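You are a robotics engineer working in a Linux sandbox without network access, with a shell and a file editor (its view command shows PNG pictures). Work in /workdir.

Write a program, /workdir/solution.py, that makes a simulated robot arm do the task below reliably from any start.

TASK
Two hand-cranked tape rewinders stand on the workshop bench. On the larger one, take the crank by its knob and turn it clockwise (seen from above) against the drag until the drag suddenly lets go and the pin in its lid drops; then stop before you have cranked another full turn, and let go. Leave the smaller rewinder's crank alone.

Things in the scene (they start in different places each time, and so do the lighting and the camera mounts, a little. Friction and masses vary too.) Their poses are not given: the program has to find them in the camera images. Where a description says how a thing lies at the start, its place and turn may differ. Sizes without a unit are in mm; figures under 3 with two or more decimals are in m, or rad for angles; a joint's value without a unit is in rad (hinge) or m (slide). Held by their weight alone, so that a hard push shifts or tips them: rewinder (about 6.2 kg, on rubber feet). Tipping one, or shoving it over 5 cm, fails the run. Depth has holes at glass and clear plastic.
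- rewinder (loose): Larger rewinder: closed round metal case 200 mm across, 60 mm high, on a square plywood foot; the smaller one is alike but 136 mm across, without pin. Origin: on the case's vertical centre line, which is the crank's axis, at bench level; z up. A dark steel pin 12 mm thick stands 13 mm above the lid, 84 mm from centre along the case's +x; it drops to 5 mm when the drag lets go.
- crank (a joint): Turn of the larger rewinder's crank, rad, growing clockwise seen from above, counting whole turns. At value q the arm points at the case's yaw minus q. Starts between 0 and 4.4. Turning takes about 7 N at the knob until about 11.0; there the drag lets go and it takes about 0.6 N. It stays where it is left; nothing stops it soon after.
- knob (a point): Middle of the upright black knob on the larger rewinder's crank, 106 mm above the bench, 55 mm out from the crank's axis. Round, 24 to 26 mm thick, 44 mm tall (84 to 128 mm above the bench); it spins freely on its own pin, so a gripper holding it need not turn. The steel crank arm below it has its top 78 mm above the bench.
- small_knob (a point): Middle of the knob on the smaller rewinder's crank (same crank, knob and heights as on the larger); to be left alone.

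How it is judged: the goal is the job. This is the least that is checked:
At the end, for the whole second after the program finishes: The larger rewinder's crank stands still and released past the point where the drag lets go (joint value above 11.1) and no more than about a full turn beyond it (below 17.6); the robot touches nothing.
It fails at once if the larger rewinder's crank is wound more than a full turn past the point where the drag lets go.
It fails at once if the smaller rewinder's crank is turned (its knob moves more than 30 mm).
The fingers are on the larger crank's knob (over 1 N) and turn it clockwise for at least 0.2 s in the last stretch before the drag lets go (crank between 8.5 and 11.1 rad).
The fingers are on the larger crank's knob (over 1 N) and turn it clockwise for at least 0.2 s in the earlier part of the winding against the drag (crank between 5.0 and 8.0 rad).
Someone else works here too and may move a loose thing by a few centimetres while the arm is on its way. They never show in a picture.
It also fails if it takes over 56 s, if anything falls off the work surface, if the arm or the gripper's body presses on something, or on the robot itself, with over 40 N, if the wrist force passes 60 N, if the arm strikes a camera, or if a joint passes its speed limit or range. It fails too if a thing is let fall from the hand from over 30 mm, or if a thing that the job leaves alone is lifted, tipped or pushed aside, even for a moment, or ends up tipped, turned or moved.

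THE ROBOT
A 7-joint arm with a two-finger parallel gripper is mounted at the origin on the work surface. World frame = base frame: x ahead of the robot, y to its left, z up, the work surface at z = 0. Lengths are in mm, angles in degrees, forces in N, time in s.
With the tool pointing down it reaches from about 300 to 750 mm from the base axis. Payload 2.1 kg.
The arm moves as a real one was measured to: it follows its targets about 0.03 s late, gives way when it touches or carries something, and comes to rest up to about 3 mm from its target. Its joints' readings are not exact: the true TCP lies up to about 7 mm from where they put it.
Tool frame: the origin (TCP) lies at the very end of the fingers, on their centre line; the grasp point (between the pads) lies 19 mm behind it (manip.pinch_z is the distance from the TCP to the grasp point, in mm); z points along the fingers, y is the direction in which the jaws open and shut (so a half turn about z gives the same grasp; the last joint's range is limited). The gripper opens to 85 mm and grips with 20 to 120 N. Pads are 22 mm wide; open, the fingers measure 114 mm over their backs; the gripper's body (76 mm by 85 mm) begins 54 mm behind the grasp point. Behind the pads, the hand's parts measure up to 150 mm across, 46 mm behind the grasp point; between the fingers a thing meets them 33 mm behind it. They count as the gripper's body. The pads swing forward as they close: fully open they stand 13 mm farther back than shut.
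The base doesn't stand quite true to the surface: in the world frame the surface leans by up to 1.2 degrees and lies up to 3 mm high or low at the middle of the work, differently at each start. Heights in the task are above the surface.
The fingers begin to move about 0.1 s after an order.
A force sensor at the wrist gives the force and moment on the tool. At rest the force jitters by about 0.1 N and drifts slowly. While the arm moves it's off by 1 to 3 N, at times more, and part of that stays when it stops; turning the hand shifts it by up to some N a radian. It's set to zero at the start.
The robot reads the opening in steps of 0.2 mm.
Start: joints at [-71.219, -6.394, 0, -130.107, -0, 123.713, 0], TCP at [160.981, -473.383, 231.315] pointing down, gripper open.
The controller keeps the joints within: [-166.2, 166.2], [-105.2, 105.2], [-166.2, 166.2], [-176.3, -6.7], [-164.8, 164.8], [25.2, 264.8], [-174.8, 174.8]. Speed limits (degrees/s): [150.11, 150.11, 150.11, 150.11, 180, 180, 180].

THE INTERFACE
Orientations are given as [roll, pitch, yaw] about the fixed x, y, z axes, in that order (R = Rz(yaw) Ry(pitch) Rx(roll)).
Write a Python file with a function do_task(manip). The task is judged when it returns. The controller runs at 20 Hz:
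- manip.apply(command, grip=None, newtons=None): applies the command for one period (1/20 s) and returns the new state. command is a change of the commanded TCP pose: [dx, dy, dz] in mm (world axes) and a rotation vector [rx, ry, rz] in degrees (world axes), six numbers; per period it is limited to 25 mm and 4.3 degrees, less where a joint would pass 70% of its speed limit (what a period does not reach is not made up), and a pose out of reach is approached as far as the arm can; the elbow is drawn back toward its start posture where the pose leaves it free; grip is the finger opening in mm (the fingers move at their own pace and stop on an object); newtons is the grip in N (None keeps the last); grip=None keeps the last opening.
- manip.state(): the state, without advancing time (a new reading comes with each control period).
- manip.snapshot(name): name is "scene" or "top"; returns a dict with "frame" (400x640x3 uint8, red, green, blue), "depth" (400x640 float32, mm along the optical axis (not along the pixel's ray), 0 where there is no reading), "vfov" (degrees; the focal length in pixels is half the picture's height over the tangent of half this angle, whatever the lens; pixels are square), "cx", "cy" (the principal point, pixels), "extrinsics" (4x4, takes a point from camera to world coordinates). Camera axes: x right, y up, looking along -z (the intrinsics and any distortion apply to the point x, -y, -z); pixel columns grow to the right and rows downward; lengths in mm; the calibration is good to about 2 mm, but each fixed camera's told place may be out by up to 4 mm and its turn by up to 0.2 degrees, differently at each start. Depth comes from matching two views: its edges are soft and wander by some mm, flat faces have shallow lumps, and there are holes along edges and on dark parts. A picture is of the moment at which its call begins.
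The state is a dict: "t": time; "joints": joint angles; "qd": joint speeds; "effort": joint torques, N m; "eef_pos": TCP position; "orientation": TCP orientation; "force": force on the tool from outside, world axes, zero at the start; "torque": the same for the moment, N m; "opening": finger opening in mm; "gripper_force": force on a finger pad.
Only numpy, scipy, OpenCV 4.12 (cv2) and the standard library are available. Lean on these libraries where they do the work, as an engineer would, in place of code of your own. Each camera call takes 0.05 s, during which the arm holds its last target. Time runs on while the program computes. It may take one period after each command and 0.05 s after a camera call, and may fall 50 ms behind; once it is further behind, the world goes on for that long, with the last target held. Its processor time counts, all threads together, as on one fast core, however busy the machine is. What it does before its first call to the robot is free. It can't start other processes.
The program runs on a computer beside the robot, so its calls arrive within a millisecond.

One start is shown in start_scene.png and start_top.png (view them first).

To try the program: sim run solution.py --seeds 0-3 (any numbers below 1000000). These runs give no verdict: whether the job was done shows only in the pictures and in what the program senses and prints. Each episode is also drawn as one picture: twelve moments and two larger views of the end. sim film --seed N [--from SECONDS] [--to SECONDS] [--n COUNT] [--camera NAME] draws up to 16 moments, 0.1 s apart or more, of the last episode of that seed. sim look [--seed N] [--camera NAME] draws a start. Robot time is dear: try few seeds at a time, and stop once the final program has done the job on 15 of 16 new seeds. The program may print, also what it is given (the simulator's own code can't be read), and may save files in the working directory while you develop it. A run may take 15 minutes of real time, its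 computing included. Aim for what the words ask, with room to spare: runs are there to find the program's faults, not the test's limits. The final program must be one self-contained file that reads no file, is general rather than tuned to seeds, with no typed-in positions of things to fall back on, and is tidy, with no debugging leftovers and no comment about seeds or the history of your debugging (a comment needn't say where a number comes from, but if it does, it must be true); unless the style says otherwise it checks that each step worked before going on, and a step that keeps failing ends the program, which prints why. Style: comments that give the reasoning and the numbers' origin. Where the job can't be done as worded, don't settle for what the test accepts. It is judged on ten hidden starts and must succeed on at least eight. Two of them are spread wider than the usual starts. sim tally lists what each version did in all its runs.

View /workdir/start_scene.png

View /workdir/start_top.png

```bash
cd /workdir; ls -la; sim --help; sim run --help; nproc; python3 -c "import matplotlib; print('mpl')"
```

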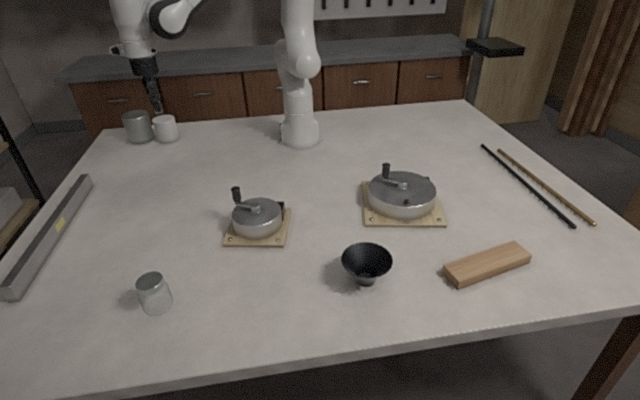

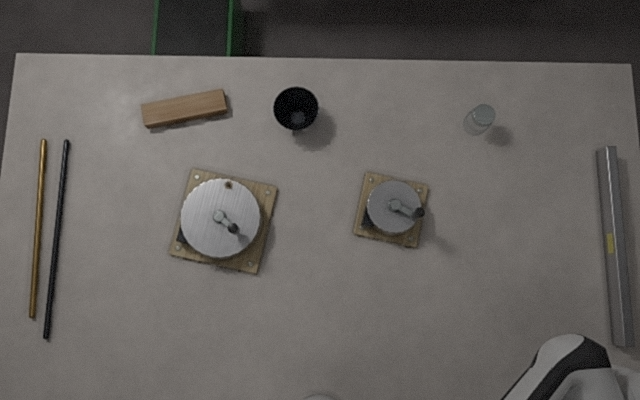

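```text
total 676
drwxr-xr-x  3 agent agent   4096 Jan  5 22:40 .
drwxr-xr-x 23 root  root    4096 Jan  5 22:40 ..
drwxr-xr-x  2 agent agent   4096 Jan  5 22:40 pics
-rw-r--r--  1 agent agent 342469 Jan  1  1970 start_scene.png
-rw-r--r--  1 agent agent 332313 Jan  1  1970 start_top.png
usage: sim [-h] {run,look,film,tally} ...

positional arguments:
  {run,look,film,tally}

options:
  -h, --help            show this help message and exit
usage: sim run [-h] [--seeds SEEDS] [--film] program

positional arguments:
  program

options:
  -h, --help     show this help message and exit
  --seeds SEEDS
  --film
4
Traceback (most recent call last):
  File "<string>", line 1, in <module>
    import matplotlib; print('mpl')
    ^^^^^^^^^^^^^^^^^
ModuleNotFoundError: No module named 'matplotlib'
```

```bash
cd /workdir; mkdir -p data; cat > grab.py <<'E'
import numpy as np, pickle, time
def do_task(manip):
    s=manip.state()
    d={n:[manip.snapshot(n) for _ in range(3)] for n in ("top","scene")}
    k=int(abs(d['top'][0]['extrinsics'][0,3])*1000)
    print(k,s,manip.pinch_z,[a for a in dir(manip) if a[0]!='_'])
    for n in d: print({k:v for k,v in d[n][0].items() if k not in('frame','depth')})
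    pickle.dump(d,open(f'/workdir/data/g{k}.pkl','wb'))
E
sim run grab.py --seeds 0-5; ls data pics
```

```text
seed 0: ran (1.6 s)
  peaks (forces smoothed over 0.04 s; joint_speed as a share of its limit): {'wrist_N': 0.05, 'joint_speed': 0.0}
  printed:
    330925 {'t': 0.0, 'joints': array([-7.12188190e+01, -6.43121799e+00,  1.25671735e-03, -1.30215215e+02,
           -1.56720817e-03,  1.23677209e+02,  3.09241521e-04]), 'qd': array([-0.20659833, -0.06124998, -0.16915847,  0.02303619,  0.08642996,
            0.32906414,  0.05366913]), 'effort': array([ -0.10495565, -26.76969063,  -0.22053763,  23.75445616,
             0.66675739,   2.71392328,  -0.06273476]), 'eef_pos': array([ 160.69151654, -472.5195957 ,  230.72940249]), 'orientation': array([ 1.79998556e+02,  1.06788134e-01, -7.12170107e+01]), 'force': array([0., 0., 0.]), 'torque': array([-0.00179746, -0.00116266, -0.00270366]), 'gripper_force': 0.0, 'opening': 85.434} 18.700000000000003 ['Unreachable', 'apply', 'pinch_z', 'snapshot', 'state']
    {'vfov': 45.05443705628903, 'cx': 315.4731062730844, 'cy': 209.58362128695168, 'extrinsics': array([[-5.89157361e-03,  9.86769690e-01, -1.62021199e-01,
             3.30925780e+02],
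           [-9.99941106e-01, -7.29026875e-03, -8.03962446e-03,
            -1.18229760e+01],
           [-9.11443582e-03,  1.61964291e-01,  9.86754526e-01,
             1.21765632e+03],
           [ 0.00000000e+00,  0.00000000e+00,  0.00000000e+00,
             1.00000000e+00]])}
    {'vfov': 55.782600815687786, 'cx': 323.4551039205419, 'cy': 189.64178165166803, 'extrinsics': array([[ 1.27682139e-01, -5.69197162e-01,  8.12226484e-01,
             1.38658959e+03],
           [ 9.91690616e-01,  6.02903563e-02, -1.13643277e-01,
            -1.10498517e+02],
           [ 1.57160064e-02,  8.19987599e-01,  5.72165486e-01,
             7.06133585e+02],
           [ 0.00000000e+00,  0.00000000e+00,  0.00000000e+00,
             1.00000000e+00]])}
seed 1: ran (1.6 s)
  peaks (forces smoothed over 0.04 s; joint_speed as a share of its limit): {'wrist_N': 0.04, 'joint_speed': 0.0}
  printed:
    336003 {'t': 0.0, 'joints': array([-7.12186283e+01, -6.43080699e+00,  2.41251982e-04, -1.30215322e+02,
           -1.40666276e-03,  1.23677873e+02, -8.18012050e-05]), 'qd': array([-0.17511179, -0.0222474 ,  0.19972017,  0.16372595,  0.15219917,
            0.11703185,  0.07056149]), 'effort': array([  0.4223751 , -26.91905849,   0.36574024,  23.71501922,
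             0.68292687,   2.70628839,  -0.06408118]), 'eef_pos': array([ 160.6860049 , -472.52329241,  230.72599479]), 'orientation': array([ 1.79998804e+02,  1.06641968e-01, -7.12175268e+01]), 'force': array([0., 0., 0.]), 'torque': array([ 0.002668  , -0.00610427,  0.00180601]), 'gripper_force': 0.0, 'opening': 85.434} 18.700000000000003 ['Unreachable', 'apply', 'pinch_z', 'snapshot', 'state']
    {'vfov': 45.05443705628903, 'cx': 315.4731062730844, 'cy': 209.58362128695168, 'extrinsics': array([[-2.00059600e-02,  9.87812314e-01, -1.54358656e-01,
             3.36003960e+02],
           [-9.99798890e-01, -1.99811679e-02,  1.71220015e-03,
             1.29088796e+01],
           [-1.39293383e-03,  1.54361867e-01,  9.88013398e-01,
             1.24064091e+03],
           [ 0.00000000e+00,  0.00000000e+00,  0.00000000e+00,
             1.00000000e+00]])}
    {'vfov': 55.782600815687786, 'cx': 323.4551039205419, 'cy': 189.64178165166803, 'extrinsics': array([[ 1.59737501e-01, -5.30583673e-01,  8.32445131e-01,
             1.39920893e+03],
           [ 9.87152169e-01,  8.26001094e-02, -1.36776524e-01,
            -1.23902962e+02],
           [ 3.81133135e-03,  8.43598357e-01,  5.36961158e-01,
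             6.53962277e+02],
           [ 0.00000000e+00,  0.00000000e+00,  0.00000000e+00,
             1.00000000e+00]])}
seed 2: ran (1.6 s)
  peaks (forces smoothed over 0.04 s; joint_speed as a share of its limit): {'wrist_N': 0.04, 'joint_speed': 0.0}
  printed:
    320784 {'t': 0.0, 'joints': array([-7.12183509e+01, -6.43106059e+00,  1.92469151e-03, -1.30215285e+02,
           -1.75368911e-03,  1.23677898e+02,  5.19667100e-05]), 'qd': array([ 0.1231879 ,  0.05433914,  0.12831804, -0.15950912,  0.10313529,
            0.05667495,  0.02336123]), 'effort': array([ -0.23359238, -26.73235042,  -0.37725881,  23.76512403,
             0.66987237,   2.71752587,  -0.07692849]), 'eef_pos': array([ 160.70098525, -472.5190947 ,  230.72853255]), 'orientation': array([ 1.79998327e+02,  1.06326427e-01, -7.12155182e+01]), 'force': array([0., 0., 0.]), 'torque': array([ 0.00067193,  0.00350549, -0.00190922]), 'gripper_force': 0.0, 'opening': 85.434} 18.700000000000003 ['Unreachable', 'apply', 'pinch_z', 'snapshot', 'state']
    {'vfov': 45.05443705628903, 'cx': 315.4731062730844, 'cy': 209.58362128695168, 'extrinsics': array([[ 1.46866356e-02,  9.85531699e-01, -1.68853705e-01,
             3.20784967e+02],
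           [-9.99792541e-01,  1.68578105e-02,  1.14318953e-02,
             1.22521422e+01],
           [ 1.41129990e-02,  1.68650779e-01,  9.85574826e-01,
             1.23970664e+03],
           [ 0.00000000e+00,  0.00000000e+00,  0.00000000e+00,
             1.00000000e+00]])}
    {'vfov': 55.782600815687786, 'cx': 323.4551039205419, 'cy': 189.64178165166803, 'extrinsics': array([[ 1.21824693e-01, -5.64225724e-01,  8.16583172e-01,
             1.40384401e+03],
           [ 9.92532124e-01,  7.44092919e-02, -9.66604351e-02,
            -1.07704067e+02],
           [-6.22307158e-03,  8.22260658e-01,  5.69077046e-01,
             6.93798236e+02],
           [ 0.00000000e+00,  0.00000000e+00,  0.00000000e+00,
             1.00000000e+00]])}
seed 3: ran (1.6 s)
  peaks (forces smoothed over 0.04 s; joint_speed as a share of its limit): {'wrist_N': 0.09, 'joint_speed': 0.0}
  printed:
    313813 {'t': 0.0, 'joints': array([-7.12186035e+01, -6.43073686e+00,  2.49577238e-03, -1.30215201e+02,
           -1.24050221e-03,  1.23677896e+02,  1.16308154e-04]), 'qd': array([ 0.02255779,  0.09276287, -0.04763638, -0.11914738, -0.01387024,
           -0.09519433, -0.01011291]), 'effort': array([ -0.55594208, -27.06334079,  -0.73865546,  23.63486039,
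             0.65927799,   2.69811728,  -0.05707606]), 'eef_pos': array([ 160.70504932, -472.5177457 ,  230.72636874]), 'orientation': array([ 1.79998689e+02,  1.06568880e-01, -7.12155523e+01]), 'force': array([0., 0., 0.]), 'torque': array([-0.00177567, -0.0024685 , -0.00377477]), 'gripper_force': 0.0, 'opening': 85.434} 18.700000000000003 ['Unreachable', 'apply', 'pinch_z', 'snapshot', 'state']
    {'vfov': 45.05443705628903, 'cx': 315.4731062730844, 'cy': 209.58362128695168, 'extrinsics': array([[ 2.33545459e-02,  9.87508201e-01, -1.55827207e-01,
             3.13813970e+02],
           [-9.99637445e-01,  2.09778918e-02, -1.68791984e-02,
             5.40514112e+00],
           [-1.33994206e-02,  1.56164917e-01,  9.87640104e-01,
             1.23613381e+03],
           [ 0.00000000e+00,  0.00000000e+00,  0.00000000e+00,
             1.00000000e+00]])}
    {'vfov': 55.782600815687786, 'cx': 323.4551039205419, 'cy': 189.64178165166803, 'extrinsics': array([[ 1.31138944e-01, -5.79337276e-01,  8.04469327e-01,
             1.39094665e+03],
           [ 9.91361196e-01,  7.47056255e-02, -1.07805610e-01,
            -1.18010145e+02],
           [ 2.35742415e-03,  8.11657187e-01,  5.84129312e-01,
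             7.08513867e+02],
           [ 0.00000000e+00,  0.00000000e+00,  0.00000000e+00,
             1.00000000e+00]])}
seed 4: ran (1.6 s)
  peaks (forces smoothed over 0.04 s; joint_speed as a share of its limit): {'wrist_N': 0.05, 'joint_speed': 0.0}
  printed:
    330751 {'t': 0.0, 'joints': array([-7.12185693e+01, -6.43070630e+00,  1.04798929e-04, -1.30214979e+02,
           -1.38196198e-03,  1.23677847e+02, -3.23439051e-04]), 'qd': array([-0.06552368, -0.02628612, -0.08423539,  0.06867931,  0.07140911,
           -0.05308914, -0.03420624]), 'effort': array([  0.32887509, -27.04621215,   0.24190245,  23.66789675,
             0.66437165,   2.71239848,  -0.08247125]), 'eef_pos': array([ 160.68619668, -472.52559714,  230.72778827]), 'orientation': array([ 1.79998840e+02,  1.06424992e-01, -7.12173754e+01]), 'force': array([0., 0., 0.]), 'torque': array([ 0.00701133, -0.00503583,  0.00752937]), 'gripper_force': 0.0, 'opening': 85.434} 18.700000000000003 ['Unreachable', 'apply', 'pinch_z', 'snapshot', 'state']
    {'vfov': 45.05443705628903, 'cx': 315.4731062730844, 'cy': 209.58362128695168, 'extrinsics': array([[ 1.30310024e-02,  9.86883528e-01, -1.60907099e-01,
             3.30751643e+02],
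           [-9.99865631e-01,  1.12599717e-02, -1.19135259e-02,
             3.13043590e+00],
           [-9.94545305e-03,  1.61040724e-01,  9.86897651e-01,
             1.24719706e+03],
           [ 0.00000000e+00,  0.00000000e+00,  0.00000000e+00,
             1.00000000e+00]])}
    {'vfov': 55.782600815687786, 'cx': 323.4551039205419, 'cy': 189.64178165166803, 'extrinsics': array([[ 1.33187305e-01, -5.33445723e-01,  8.35282469e-01,
             1.41074126e+03],
           [ 9.91001552e-01,  8.29959074e-02, -1.05012396e-01,
            -8.58543481e+01],
           [-1.33066128e-02,  8.41752541e-01,  5.39699540e-01,
             6.84654581e+02],
           [ 0.00000000e+00,  0.00000000e+00,  0.00000000e+00,
             1.00000000e+00]])}
seed 5: ran (1.6 s)
  peaks (forces smoothed over 0.04 s; joint_speed as a share of its limit): {'wrist_N': 0.05, 'joint_speed': 0.0}
  printed:
    324842 {'t': 0.0, 'joints': array([-7.12185141e+01, -6.43135613e+00,  1.37625969e-03, -1.30215624e+02,
           -1.47399580e-03,  1.23677357e+02, -3.92423690e-04]), 'qd': array([-0.10039254, -0.19296566,  0.07075138, -0.03662633,  0.08004495,
           -0.24774452, -0.00220921]), 'effort': array([ -0.15361806, -26.63098149,  -0.28642442,  23.78329686,
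             0.66326566,   2.72295878,  -0.05672597]), 'eef_pos': array([ 160.69460748, -472.51636396,  230.72760458]), 'orientation': array([ 1.79998621e+02,  1.06910878e-01, -7.12159370e+01]), 'force': array([0., 0., 0.]), 'torque': array([-0.00059254,  0.00158604,  0.00254243]), 'gripper_force': 0.0, 'opening': 85.434} 18.700000000000003 ['Unreachable', 'apply', 'pinch_z', 'snapshot', 'state']
    {'vfov': 45.05443705628903, 'cx': 315.4731062730844, 'cy': 209.58362128695168, 'extrinsics': array([[-1.47305784e-02,  9.87441997e-01, -1.57293715e-01,
             3.24842720e+02],
           [-9.99891402e-01, -1.46163807e-02,  1.88278679e-03,
             2.93012090e+00],
           [-4.39922076e-04,  1.57304368e-01,  9.87550071e-01,
             1.22834201e+03],
           [ 0.00000000e+00,  0.00000000e+00,  0.00000000e+00,
             1.00000000e+00]])}
    {'vfov': 55.782600815687786, 'cx': 323.4551039205419, 'cy': 189.64178165166803, 'extrinsics': array([[ 1.27081885e-01, -5.59974441e-01,  8.18705576e-01,
             1.39196861e+03],
           [ 9.91269743e-01,  4.24615926e-02, -1.24825119e-01,
            -1.27955826e+02],
           [ 3.51353335e-02,  8.27421077e-01,  5.60481819e-01,
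             6.88300114e+02],
           [ 0.00000000e+00,  0.00000000e+00,  0.00000000e+00,
             1.00000000e+00]])}
6 run
data:
g313813.pkl
g320784.pkl
g324842.pkl
g330751.pkl
g330925.pkl
g336003.pkl

pics:
```

```bash
cd /workdir; cat > v.py <<'E'
import numpy as np, pickle, glob, cv2
def cloud(s):
    d=s['depth'];f=200/np.tan(np.radians(s['vfov']/2));v,u=np.mgrid[:400,:640]
    P=np.stack([(u-s['cx'])/f*d,-(v-s['cy'])/f*d,-d],-1);E=s['extrinsics']
    return P@E[:3,:3].T+E[:3,3]
rows=[];full=[]
for fn in sorted(glob.glob('data/g*.pkl')):
    D=pickle.load(open(fn,'rb'));row=[];c=None
    full.append(np.hstack([D['top'][0]['frame'],D['scene'][0]['frame']])[...,::-1])
    for n in('top','scene'):
        s=D[n][0];P=cloud(s);ok=s['depth']>0
        m=ok&(abs(P[...,2])<20)&(P[...,0]>250)&(P[...,0]<800)&(abs(P[...,1])<450)
        Q=P[m]
        for t in (10,5,3,3):
            A=np.c_[Q[:,:2],np.ones(len(Q))];p=np.linalg.lstsq(A,Q[:,2],rcond=None)[0];r=Q[:,2]-A@p;Q=Q[abs(r)<t]
        H=P[...,2]-P[...,:2]@p[:2]-p[2]
        mm=(ok&(abs(H-60)<8)&(P[...,0]>250)&(P[...,0]<800)&(abs(P[...,1])<450)).astype('u1')
        k,l,st,ce=cv2.connectedComponentsWithStats(mm);i=1+st[1:,4].argmax();u,v=ce[i].astype(int)
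        print(fn,n,p.round(4),r.std().round(2),P[l==i].mean(0).round(1),np.median(H[l==i]))
        sl=np.s_[v-55:v+55,u-55:u+55]
        h=cv2.applyColorMap(np.clip((H-40)*2.55,0,255).astype('u1'),cv2.COLORMAP_TURBO);h[~ok]=255
        row+=[cv2.resize(x[sl],None,fx=3,fy=3,interpolation=cv2.INTER_NEAREST) for x in(s['frame'][...,::-1],h)]
    rows.append(np.hstack(row))
cv2.imwrite('a.png',np.vstack(rows));cv2.imwrite('b.png',np.vstack(full))
E
python3 v.py
```

View /workdir/a.png

View /workdir/b.png

```text
data/g313813.pkl top [ 1.93000e-02  3.30000e-03 -1.04641e+01] 1.6 [ 497.  -108.7   58.6] 59.835034874546984
data/g313813.pkl scene [ 1.92000e-02  4.40000e-03 -1.25162e+01] 1.44 [ 521.3 -109.    56.1] 59.15606042000151
data/g320784.pkl top [ 6.0000e-03  1.3600e-02 -7.5833e+00] 1.61 [525.1 197.7  58.7] 60.49380622997402
data/g320784.pkl scene [ 3.5000e-03  1.7100e-02 -6.5632e+00] 1.43 [532.8 201.   59.1] 60.59210452981566
data/g324842.pkl top [-1.2000e-03  1.7700e-02  1.2163e+00] 1.59 [594.8 -91.9  58.5] 59.636592579993
data/g324842.pkl scene [-0.0021  0.0163  1.1252] 1.45 [617.9 -96.2  57.6] 59.409513883393466
data/g330751.pkl top [-1.39000e-02 -4.00000e-03  1.07615e+01] 1.6 [592.5 278.   61.4] 60.02831908570534
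data/g330751.pkl scene [-1.45000e-02 -2.10000e-03  1.29392e+01] 1.46 [608.5 278.4  63. ] 59.45661888192228
data/g330925.pkl top [-2.0000e-04  1.2300e-02  2.0769e+00] 1.59 [600.6 192.9  64.2] 59.873655919690044
data/g330925.pkl scene [-4.10000e-03  1.35000e-02  1.22797e+01] 1.45 [616.3 189.2  72.1] 59.97918742467939
data/g336003.pkl top [-1.740e-02  2.700e-03  6.687e+00] 1.6 [ 534.3 -220.4   56.5] 59.8304416858813
data/g336003.pkl scene [-1.6000e-02  1.1000e-03  5.5752e+00] 1.41 [ 557.9 -227.7   55.7] 59.321590715226016
```

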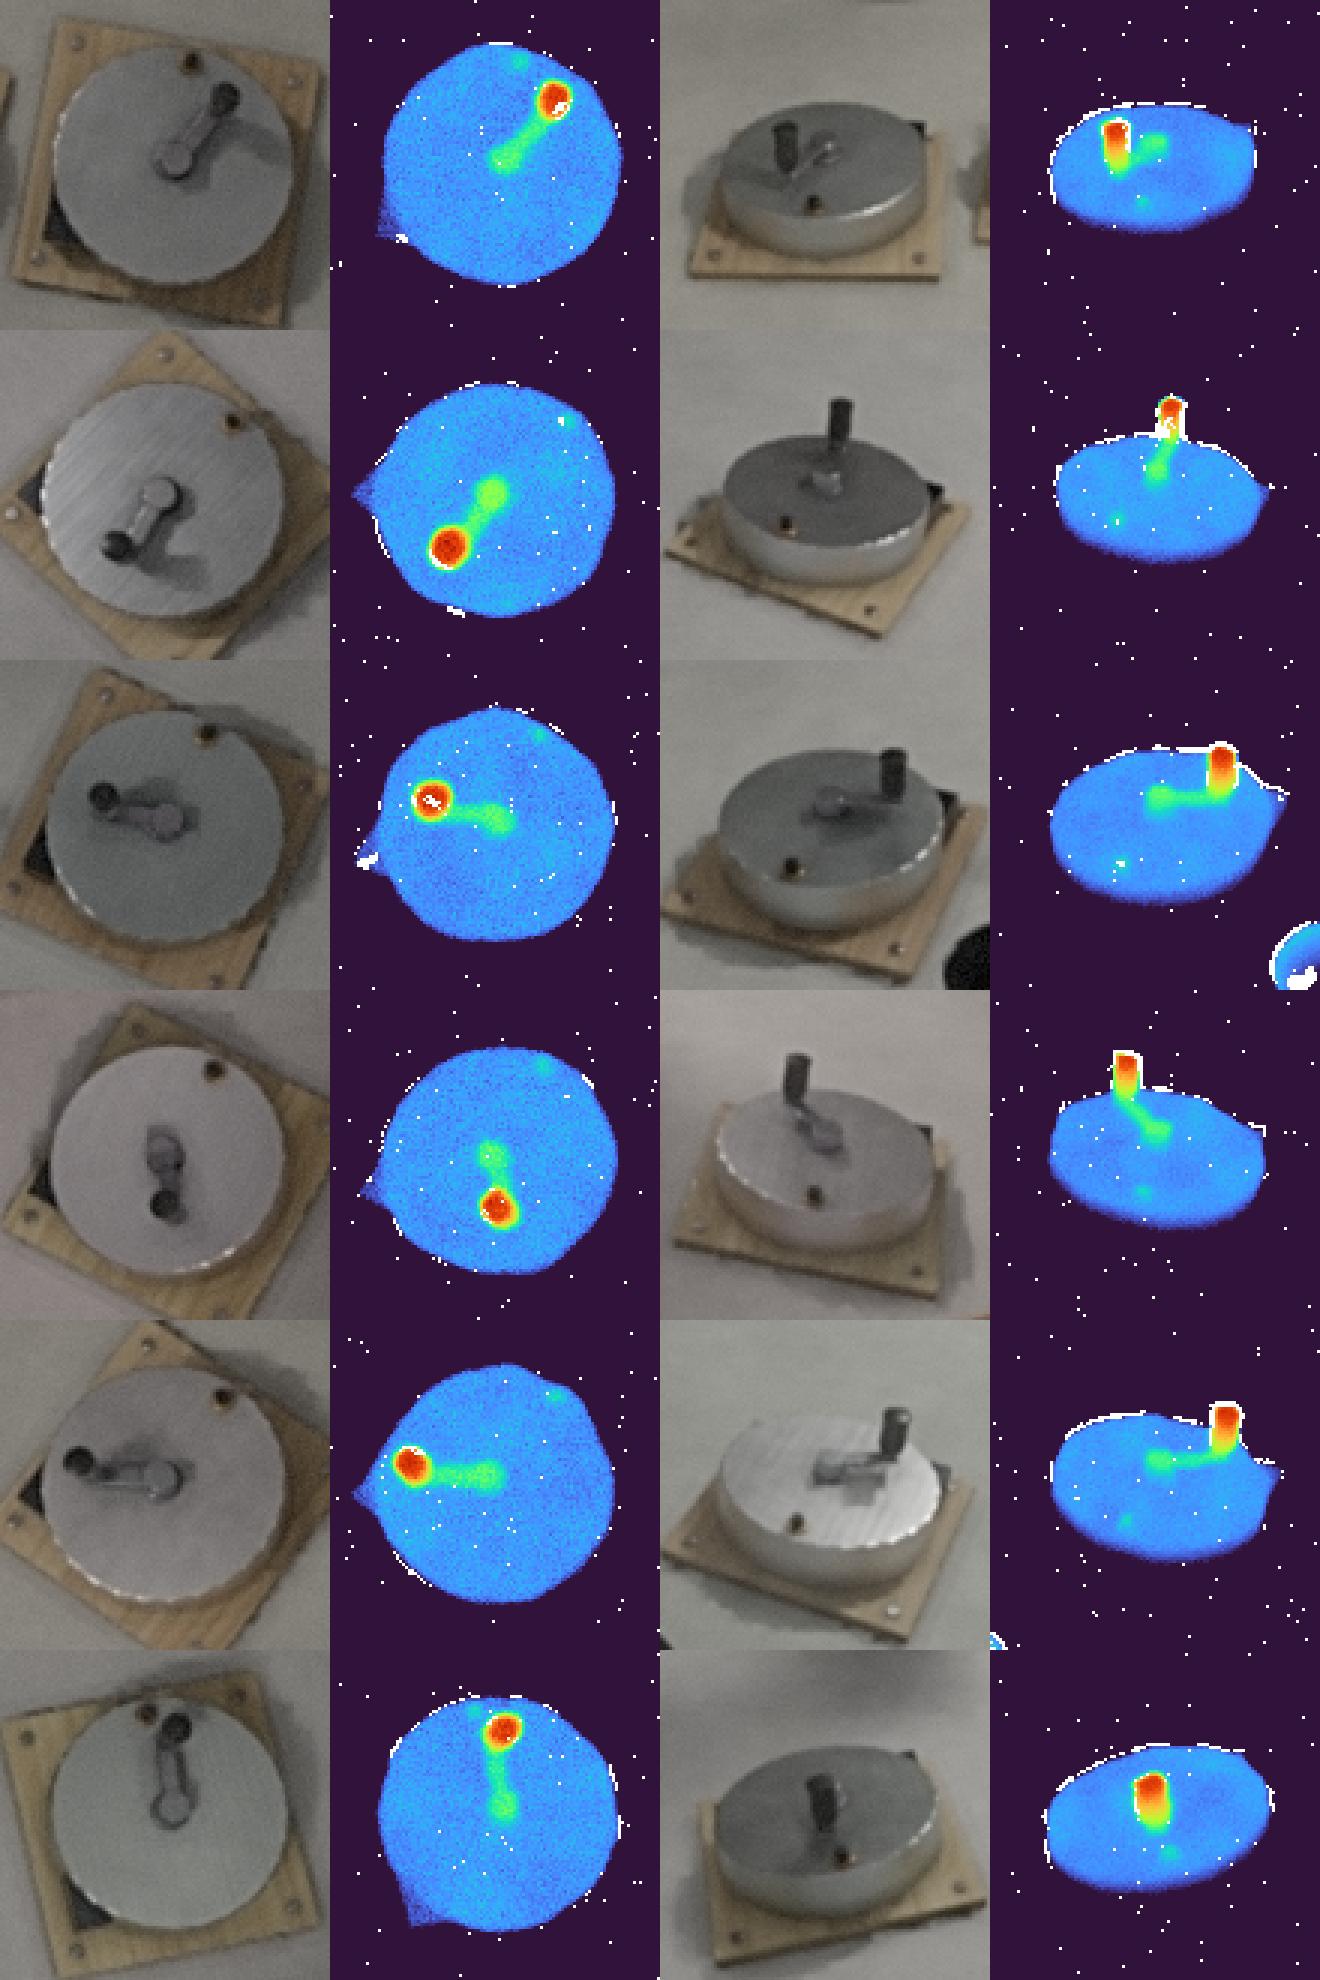

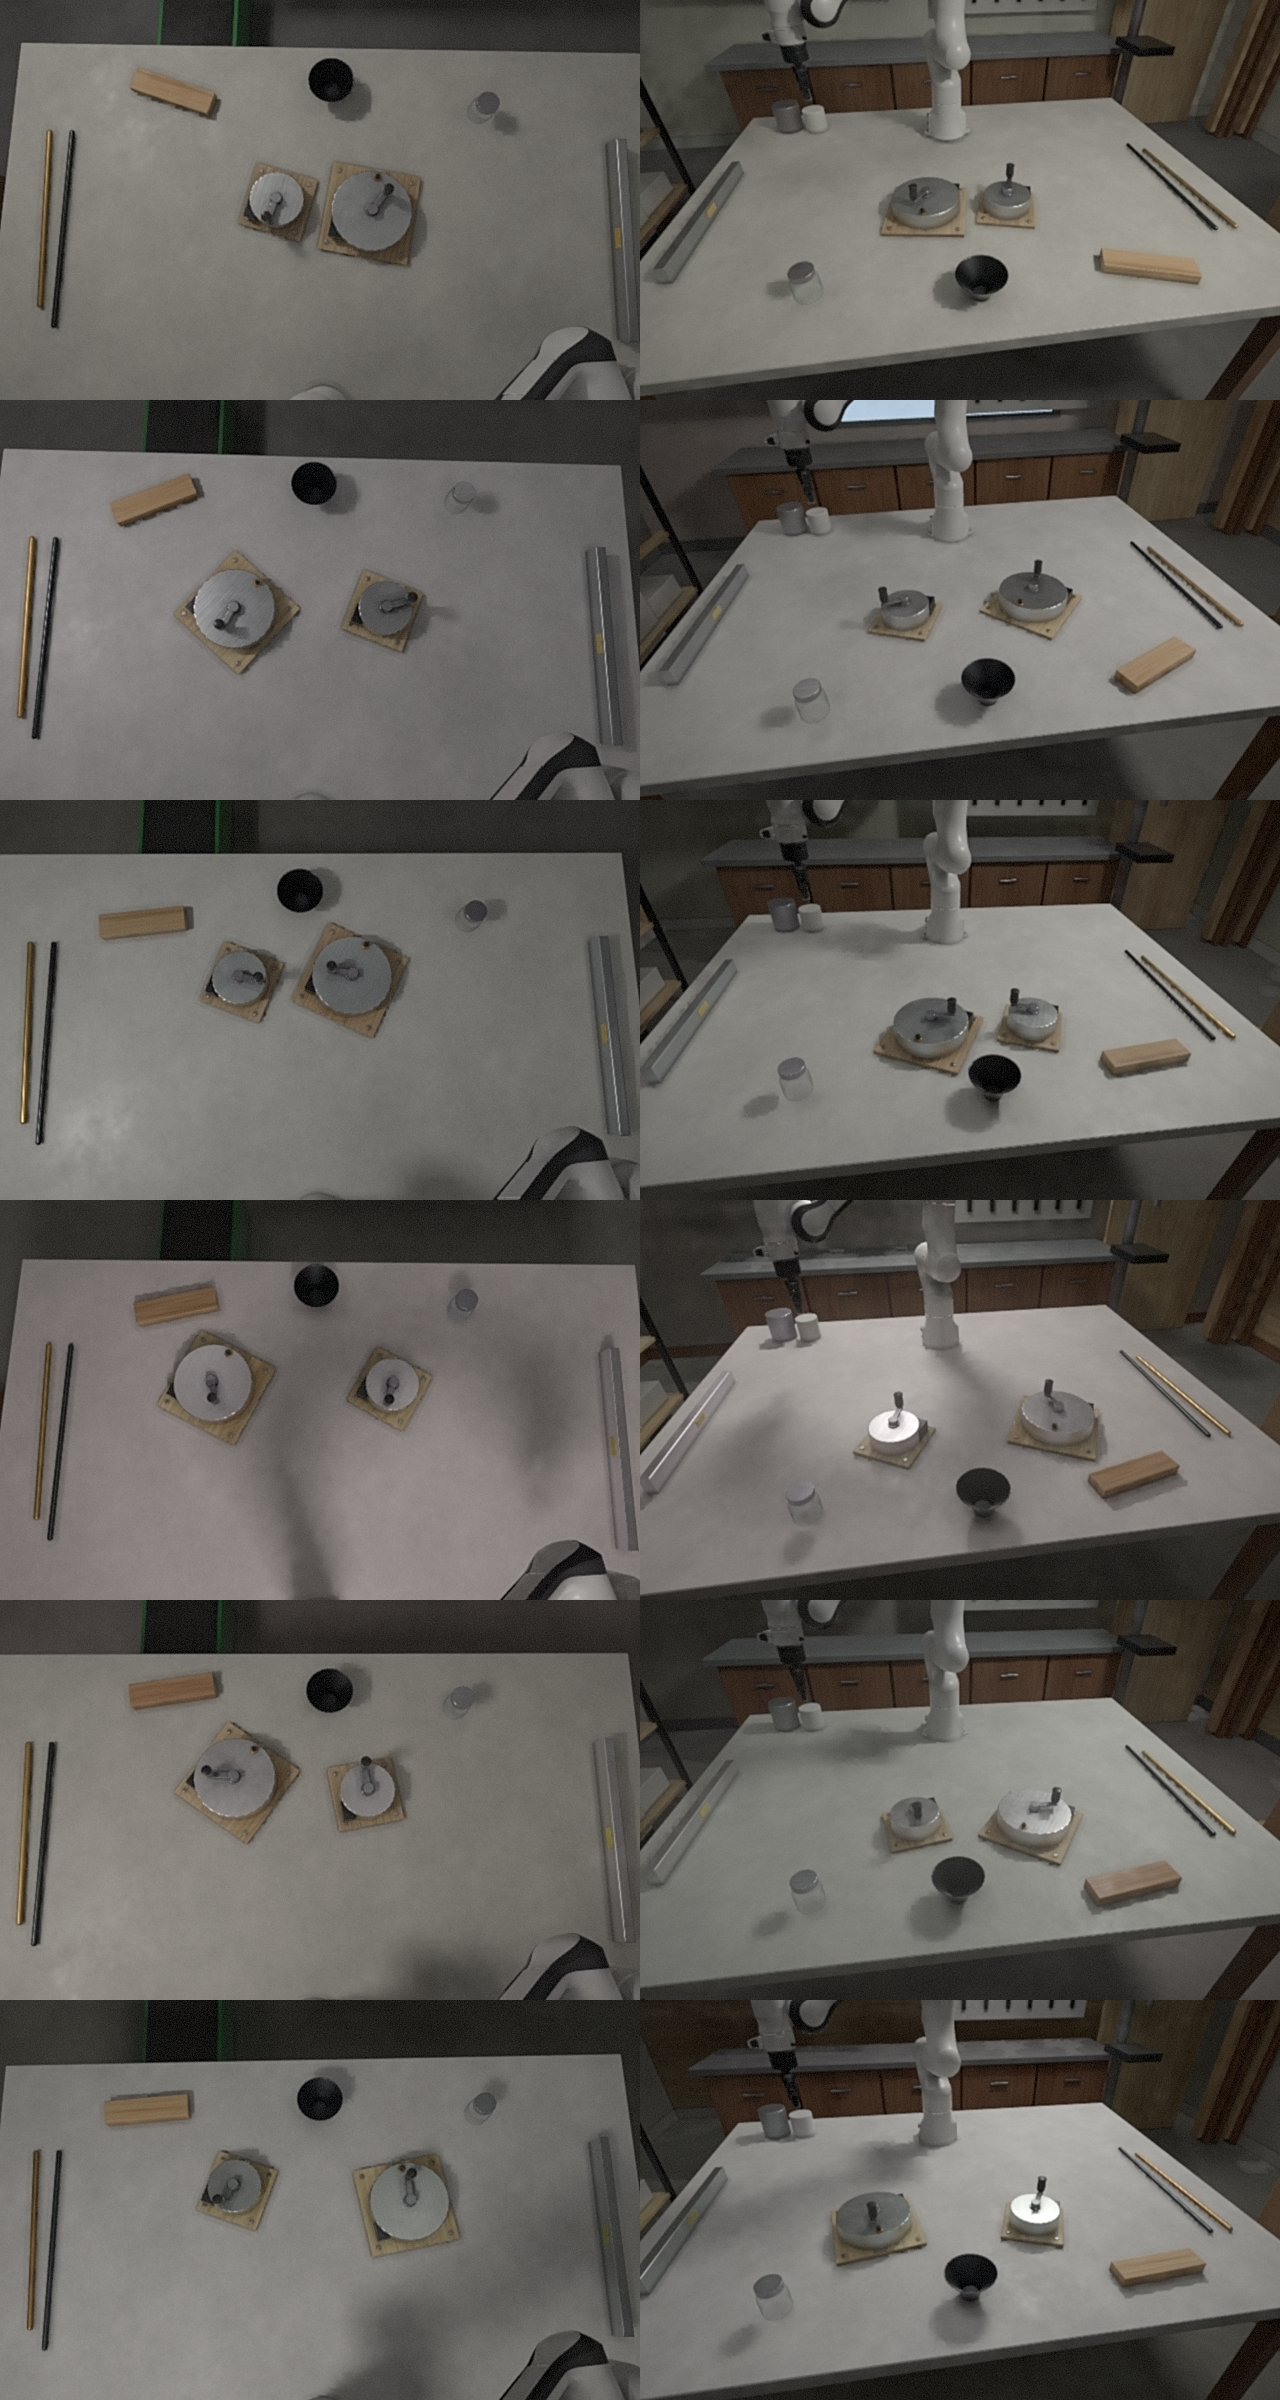

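```bash
cd /workdir; cat > solution.py <<'E'
"""Wind the larger tape rewinder clockwise until its drag lets go.

Plan: find the lid and knob in depth; centre the fingers on the knob by touch;
lead it round a circle that yields to sideways force; stop a quarter turn after
the driving force falls; let go, and look that the pin has dropped.
Units are mm, N, s and rad unless a name says otherwise.
"""
from collections import namedtuple

import cv2
import numpy as np
from scipy import ndimage
from scipy.optimize import least_squares
from scipy.spatial.transform import Rotation

# From the task and robot descriptions; heights are above the bench.
DT = 0.05
LID_RADIUS, LID_HEIGHT = 100.0, 60.0
CRANK_RADIUS = 55.0
KNOB_RADIUS, KNOB_TOP = 12.5, 128.0
PIN_OFFSET = 84.0

View = namedtuple("View", "xy height valid eye")
Sighting = namedtuple("Sighting", "centre knob")


class StepFailed(Exception):
    """A step did not work; the message says why."""


def unit(angle):
    return np.array([np.cos(angle), np.sin(angle)])


def bearing(vector):
    return np.arctan2(vector[..., 1], vector[..., 0])


def length(vector):
    return np.linalg.norm(vector, axis=-1)


# ---------------------------------------------------------------- seeing

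class Camera:
    """A fixed depth camera that measures heights from the bench as it sees it,
    which cancels the bench's lean and the camera's own height error."""

    def __init__(self, manip, name):
        self.manip, self.name = manip, name
        shot = manip.snapshot(name)
        rows, cols = np.indices(shot["depth"].shape)
        focal = len(rows) / 2 / np.tan(np.radians(shot["vfov"]) / 2)
        rays = np.dstack([(cols - shot["cx"]) / focal, (shot["cy"] - rows) / focal,
                          -np.ones(rows.shape)])
        self.rays = rays @ shot["extrinsics"][:3, :3].T
        self.eye = shot["extrinsics"][:3, 3]
        points = self.eye + self.rays * shot["depth"][..., None]
        self.plane = self._fit_bench(points[shot["depth"] > 0][::7])

    def _fit_bench(self, points):
        """Fit z = ax + by + c within the arm's reach. The first band covers the
        stated lean and offset, the last is about twice the depth noise."""
        points = points[(length(points[:, :2]) < 850) & (points[:, 0] > 150)]
        design = np.c_[points[:, :2], np.ones(len(points))]
        plane = np.zeros(3)
        for band in (20, 10, 5, 3):
            near = abs(points[:, 2] - design @ plane) < band
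            if near.sum() < 500:
                raise StepFailed(f"the {self.name} camera does not see the bench")
            plane = np.linalg.lstsq(design[near], points[near, 2], rcond=None)[0]
        return plane

    def above_bench(self, xy, height):
        return np.append(xy, xy @ self.plane[:2] + self.plane[2] + height)

    def view(self, frames=3):
        """Average a few frames, which lowers the noise and fills stray holes."""
        depths = np.array([self.manip.snapshot(self.name)["depth"] for _ in range(frames)])
        count = (depths > 0).sum(0)
        points = self.eye + self.rays * (depths.sum(0) / np.maximum(count, 1))[..., None]
        xy = points[..., :2]
        height = points[..., 2] - xy @ self.plane[:2] - self.plane[2]
        return View(xy, height, count > 0, self.eye)


def find_lid(view):
    """Return the centre of the larger lid."""
    # Draw everything at lid height on a floor plan; cells are about a pixel wide.
    cell, extent = 4.0, 1000.0
    on_lid = view.valid & (abs(view.height - LID_HEIGHT) < 6) & (length(view.xy) < extent)
    points = view.xy[on_lid]
    plan = np.zeros((int(2 * extent / cell),) * 2, np.float32)
    plan[tuple(((points + extent) / cell).astype(int).T)] = 1
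    plan = cv2.morphologyEx(plan, cv2.MORPH_CLOSE, np.ones((3, 3), np.uint8))

    # The smaller lid fills at most (136 / 200)^2 = 46% of the larger one's disc.
    size = 2 * int(LID_RADIUS / cell) + 1
    disc = cv2.getStructuringElement(cv2.MORPH_ELLIPSE, (size, size)).astype(np.float32)
    filled = cv2.filter2D(plan, -1, disc / disc.sum())
    if filled.max() < 0.6:
        raise StepFailed("no lid 200 mm across is in sight")
    centre = (np.array(ndimage.maximum_position(filled)) + 0.5) * cell - extent

    # Fit a circle to the outermost point of each 5 degree sector. The robust
    # loss ignores the tape outlet and the sectors that the knob or hand hides.
    points = points[length(points - centre) < LID_RADIUS + 15]
    sector = ((np.degrees(bearing(points - centre)) + 180) // 5).astype(int)
    outermost = ndimage.maximum_position(length(points - centre), sector, np.unique(sector))
    rim = points[np.ravel(outermost)]
    fit = least_squares(lambda p: length(rim - p[:2]) - p[2], [*centre, LID_RADIUS],
                        loss="cauchy", f_scale=3.0)
    if abs(fit.x[2] - LID_RADIUS) > 8:
        raise StepFailed(f"the lid in sight is {2 * fit.x[2]:.0f} mm across, not 200")
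    return fit.x[:2]


def find_knob(view, centre):
    """Return where the knob's axis stands, from the points on its upper part."""
    on_knob = (view.valid & (abs(length(view.xy - centre) - CRANK_RADIUS) < 25)
               & (view.height > KNOB_TOP - 30) & (view.height < KNOB_TOP + 8))
    if on_knob.sum() < 12:
        raise StepFailed("no knob is in sight on the larger lid")
    points, heights = view.xy[on_knob], view.height[on_knob]
    # Points below the top lie on the side facing the camera, on average pi/4
    # of the radius in front of the axis.
    away = unit(bearing(np.median(points, axis=0) - view.eye[:2]))
    on_top = heights > KNOB_TOP - 6
    if on_top.sum() >= 40:
        return points[on_top].mean(0)
    points = points + np.outer(~on_top, away * KNOB_RADIUS * np.pi / 4)
    return np.median(points, axis=0)


def find_rewinder(view):
    centre = find_lid(view)
    knob = find_knob(view, centre)
    if abs(length(knob - centre) - CRANK_RADIUS) > 10:
        raise StepFailed("the knob in sight is not 55 mm from the lid's centre")
    return Sighting(centre, knob)
E
cat > t.py <<'E'
import pickle,glob,time,numpy as np
from solution import *
np.set_printoptions(precision=1,suppress=True)
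class M:
    def __init__(s,D): s.D=D;s.i=0
    def snapshot(s,n): s.i+=1;return s.D[n][s.i%len(s.D[n])]
if __name__=='__main__':
  for fn in sorted(glob.glob('data/g*.pkl')):
    m=M(pickle.load(open(fn,'rb')))
    for n in('top','scene'):
        t=time.process_time();v=Camera(m,n).view();r=find_rewinder(v)
        k=v.valid&(length(v.xy-r.knob)<25)&(v.height<136)
        print(n,r.centre,r.knob,r.knob-r.centre,length(r.knob-r.centre).round(1),np.degrees(bearing(r.knob-r.centre)).round(1),(k&(v.height>122)).sum(),(k&(v.height>98)).sum(),v.xy[k&(v.height>122)].mean(0)-r.centre,round(time.process_time()-t,2))
E
python3 t.py
```

```text
top [ 501.4 -111.4] [ 543.2 -145.5] [ 41.8 -34.1] 53.9 -39.2 44 108 [ 41.8 -34.1] 0.09
scene [ 506.5 -111.3] [ 544.3 -144.8] [ 37.9 -33.5] 50.6 -41.5 21 85 [ 42.4 -31.9] 0.07
top [524.5 200.5] [473.7 223.9] [-50.8  23.4] 55.9 155.3 61 123 [-50.8  23.4] 0.06
scene [516.8 205. ] [466.4 228.3] [-50.3  23.3] 55.5 155.1 16 68 [-45.5  20.5] 0.05
top [598.3 -89.9] [604.9 -36.1] [ 6.6 53.7] 54.1 83.0 48 106 [ 6.6 53.7] 0.06
scene [602.1 -91.7] [606.7 -39.3] [ 4.5 52.4] 52.6 85.1 25 98 [ 9.2 52.1] 0.06
top [592.8 278.1] [541.1 265.9] [-51.7 -12.3] 53.2 -166.7 37 104 [-54.6 -16.2] 0.06
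scene [593.3 281.8] [537.5 266.4] [-55.8 -15.4] 57.9 -164.6 11 71 [-49.8 -16.9] 0.06
top [603.6 196.6] [604.1 249.3] [ 0.6 52.7] 52.7 89.4 45 104 [ 0.6 52.7] 0.07
scene [602.4 194.7] [600.8 250.9] [-1.6 56.2] 56.2 91.6 21 92 [ 1.4 53.6] 0.06
top [ 539.7 -221.8] [ 597.1 -220.2] [57.4  1.6] 57.5 1.6 38 101 [54.1  4. ] 0.06
scene [ 545.5 -228.4] [ 598.5 -225.6] [53.   2.8] 53.0 3.0 23 113 [58.2  3.8] 0.05
```

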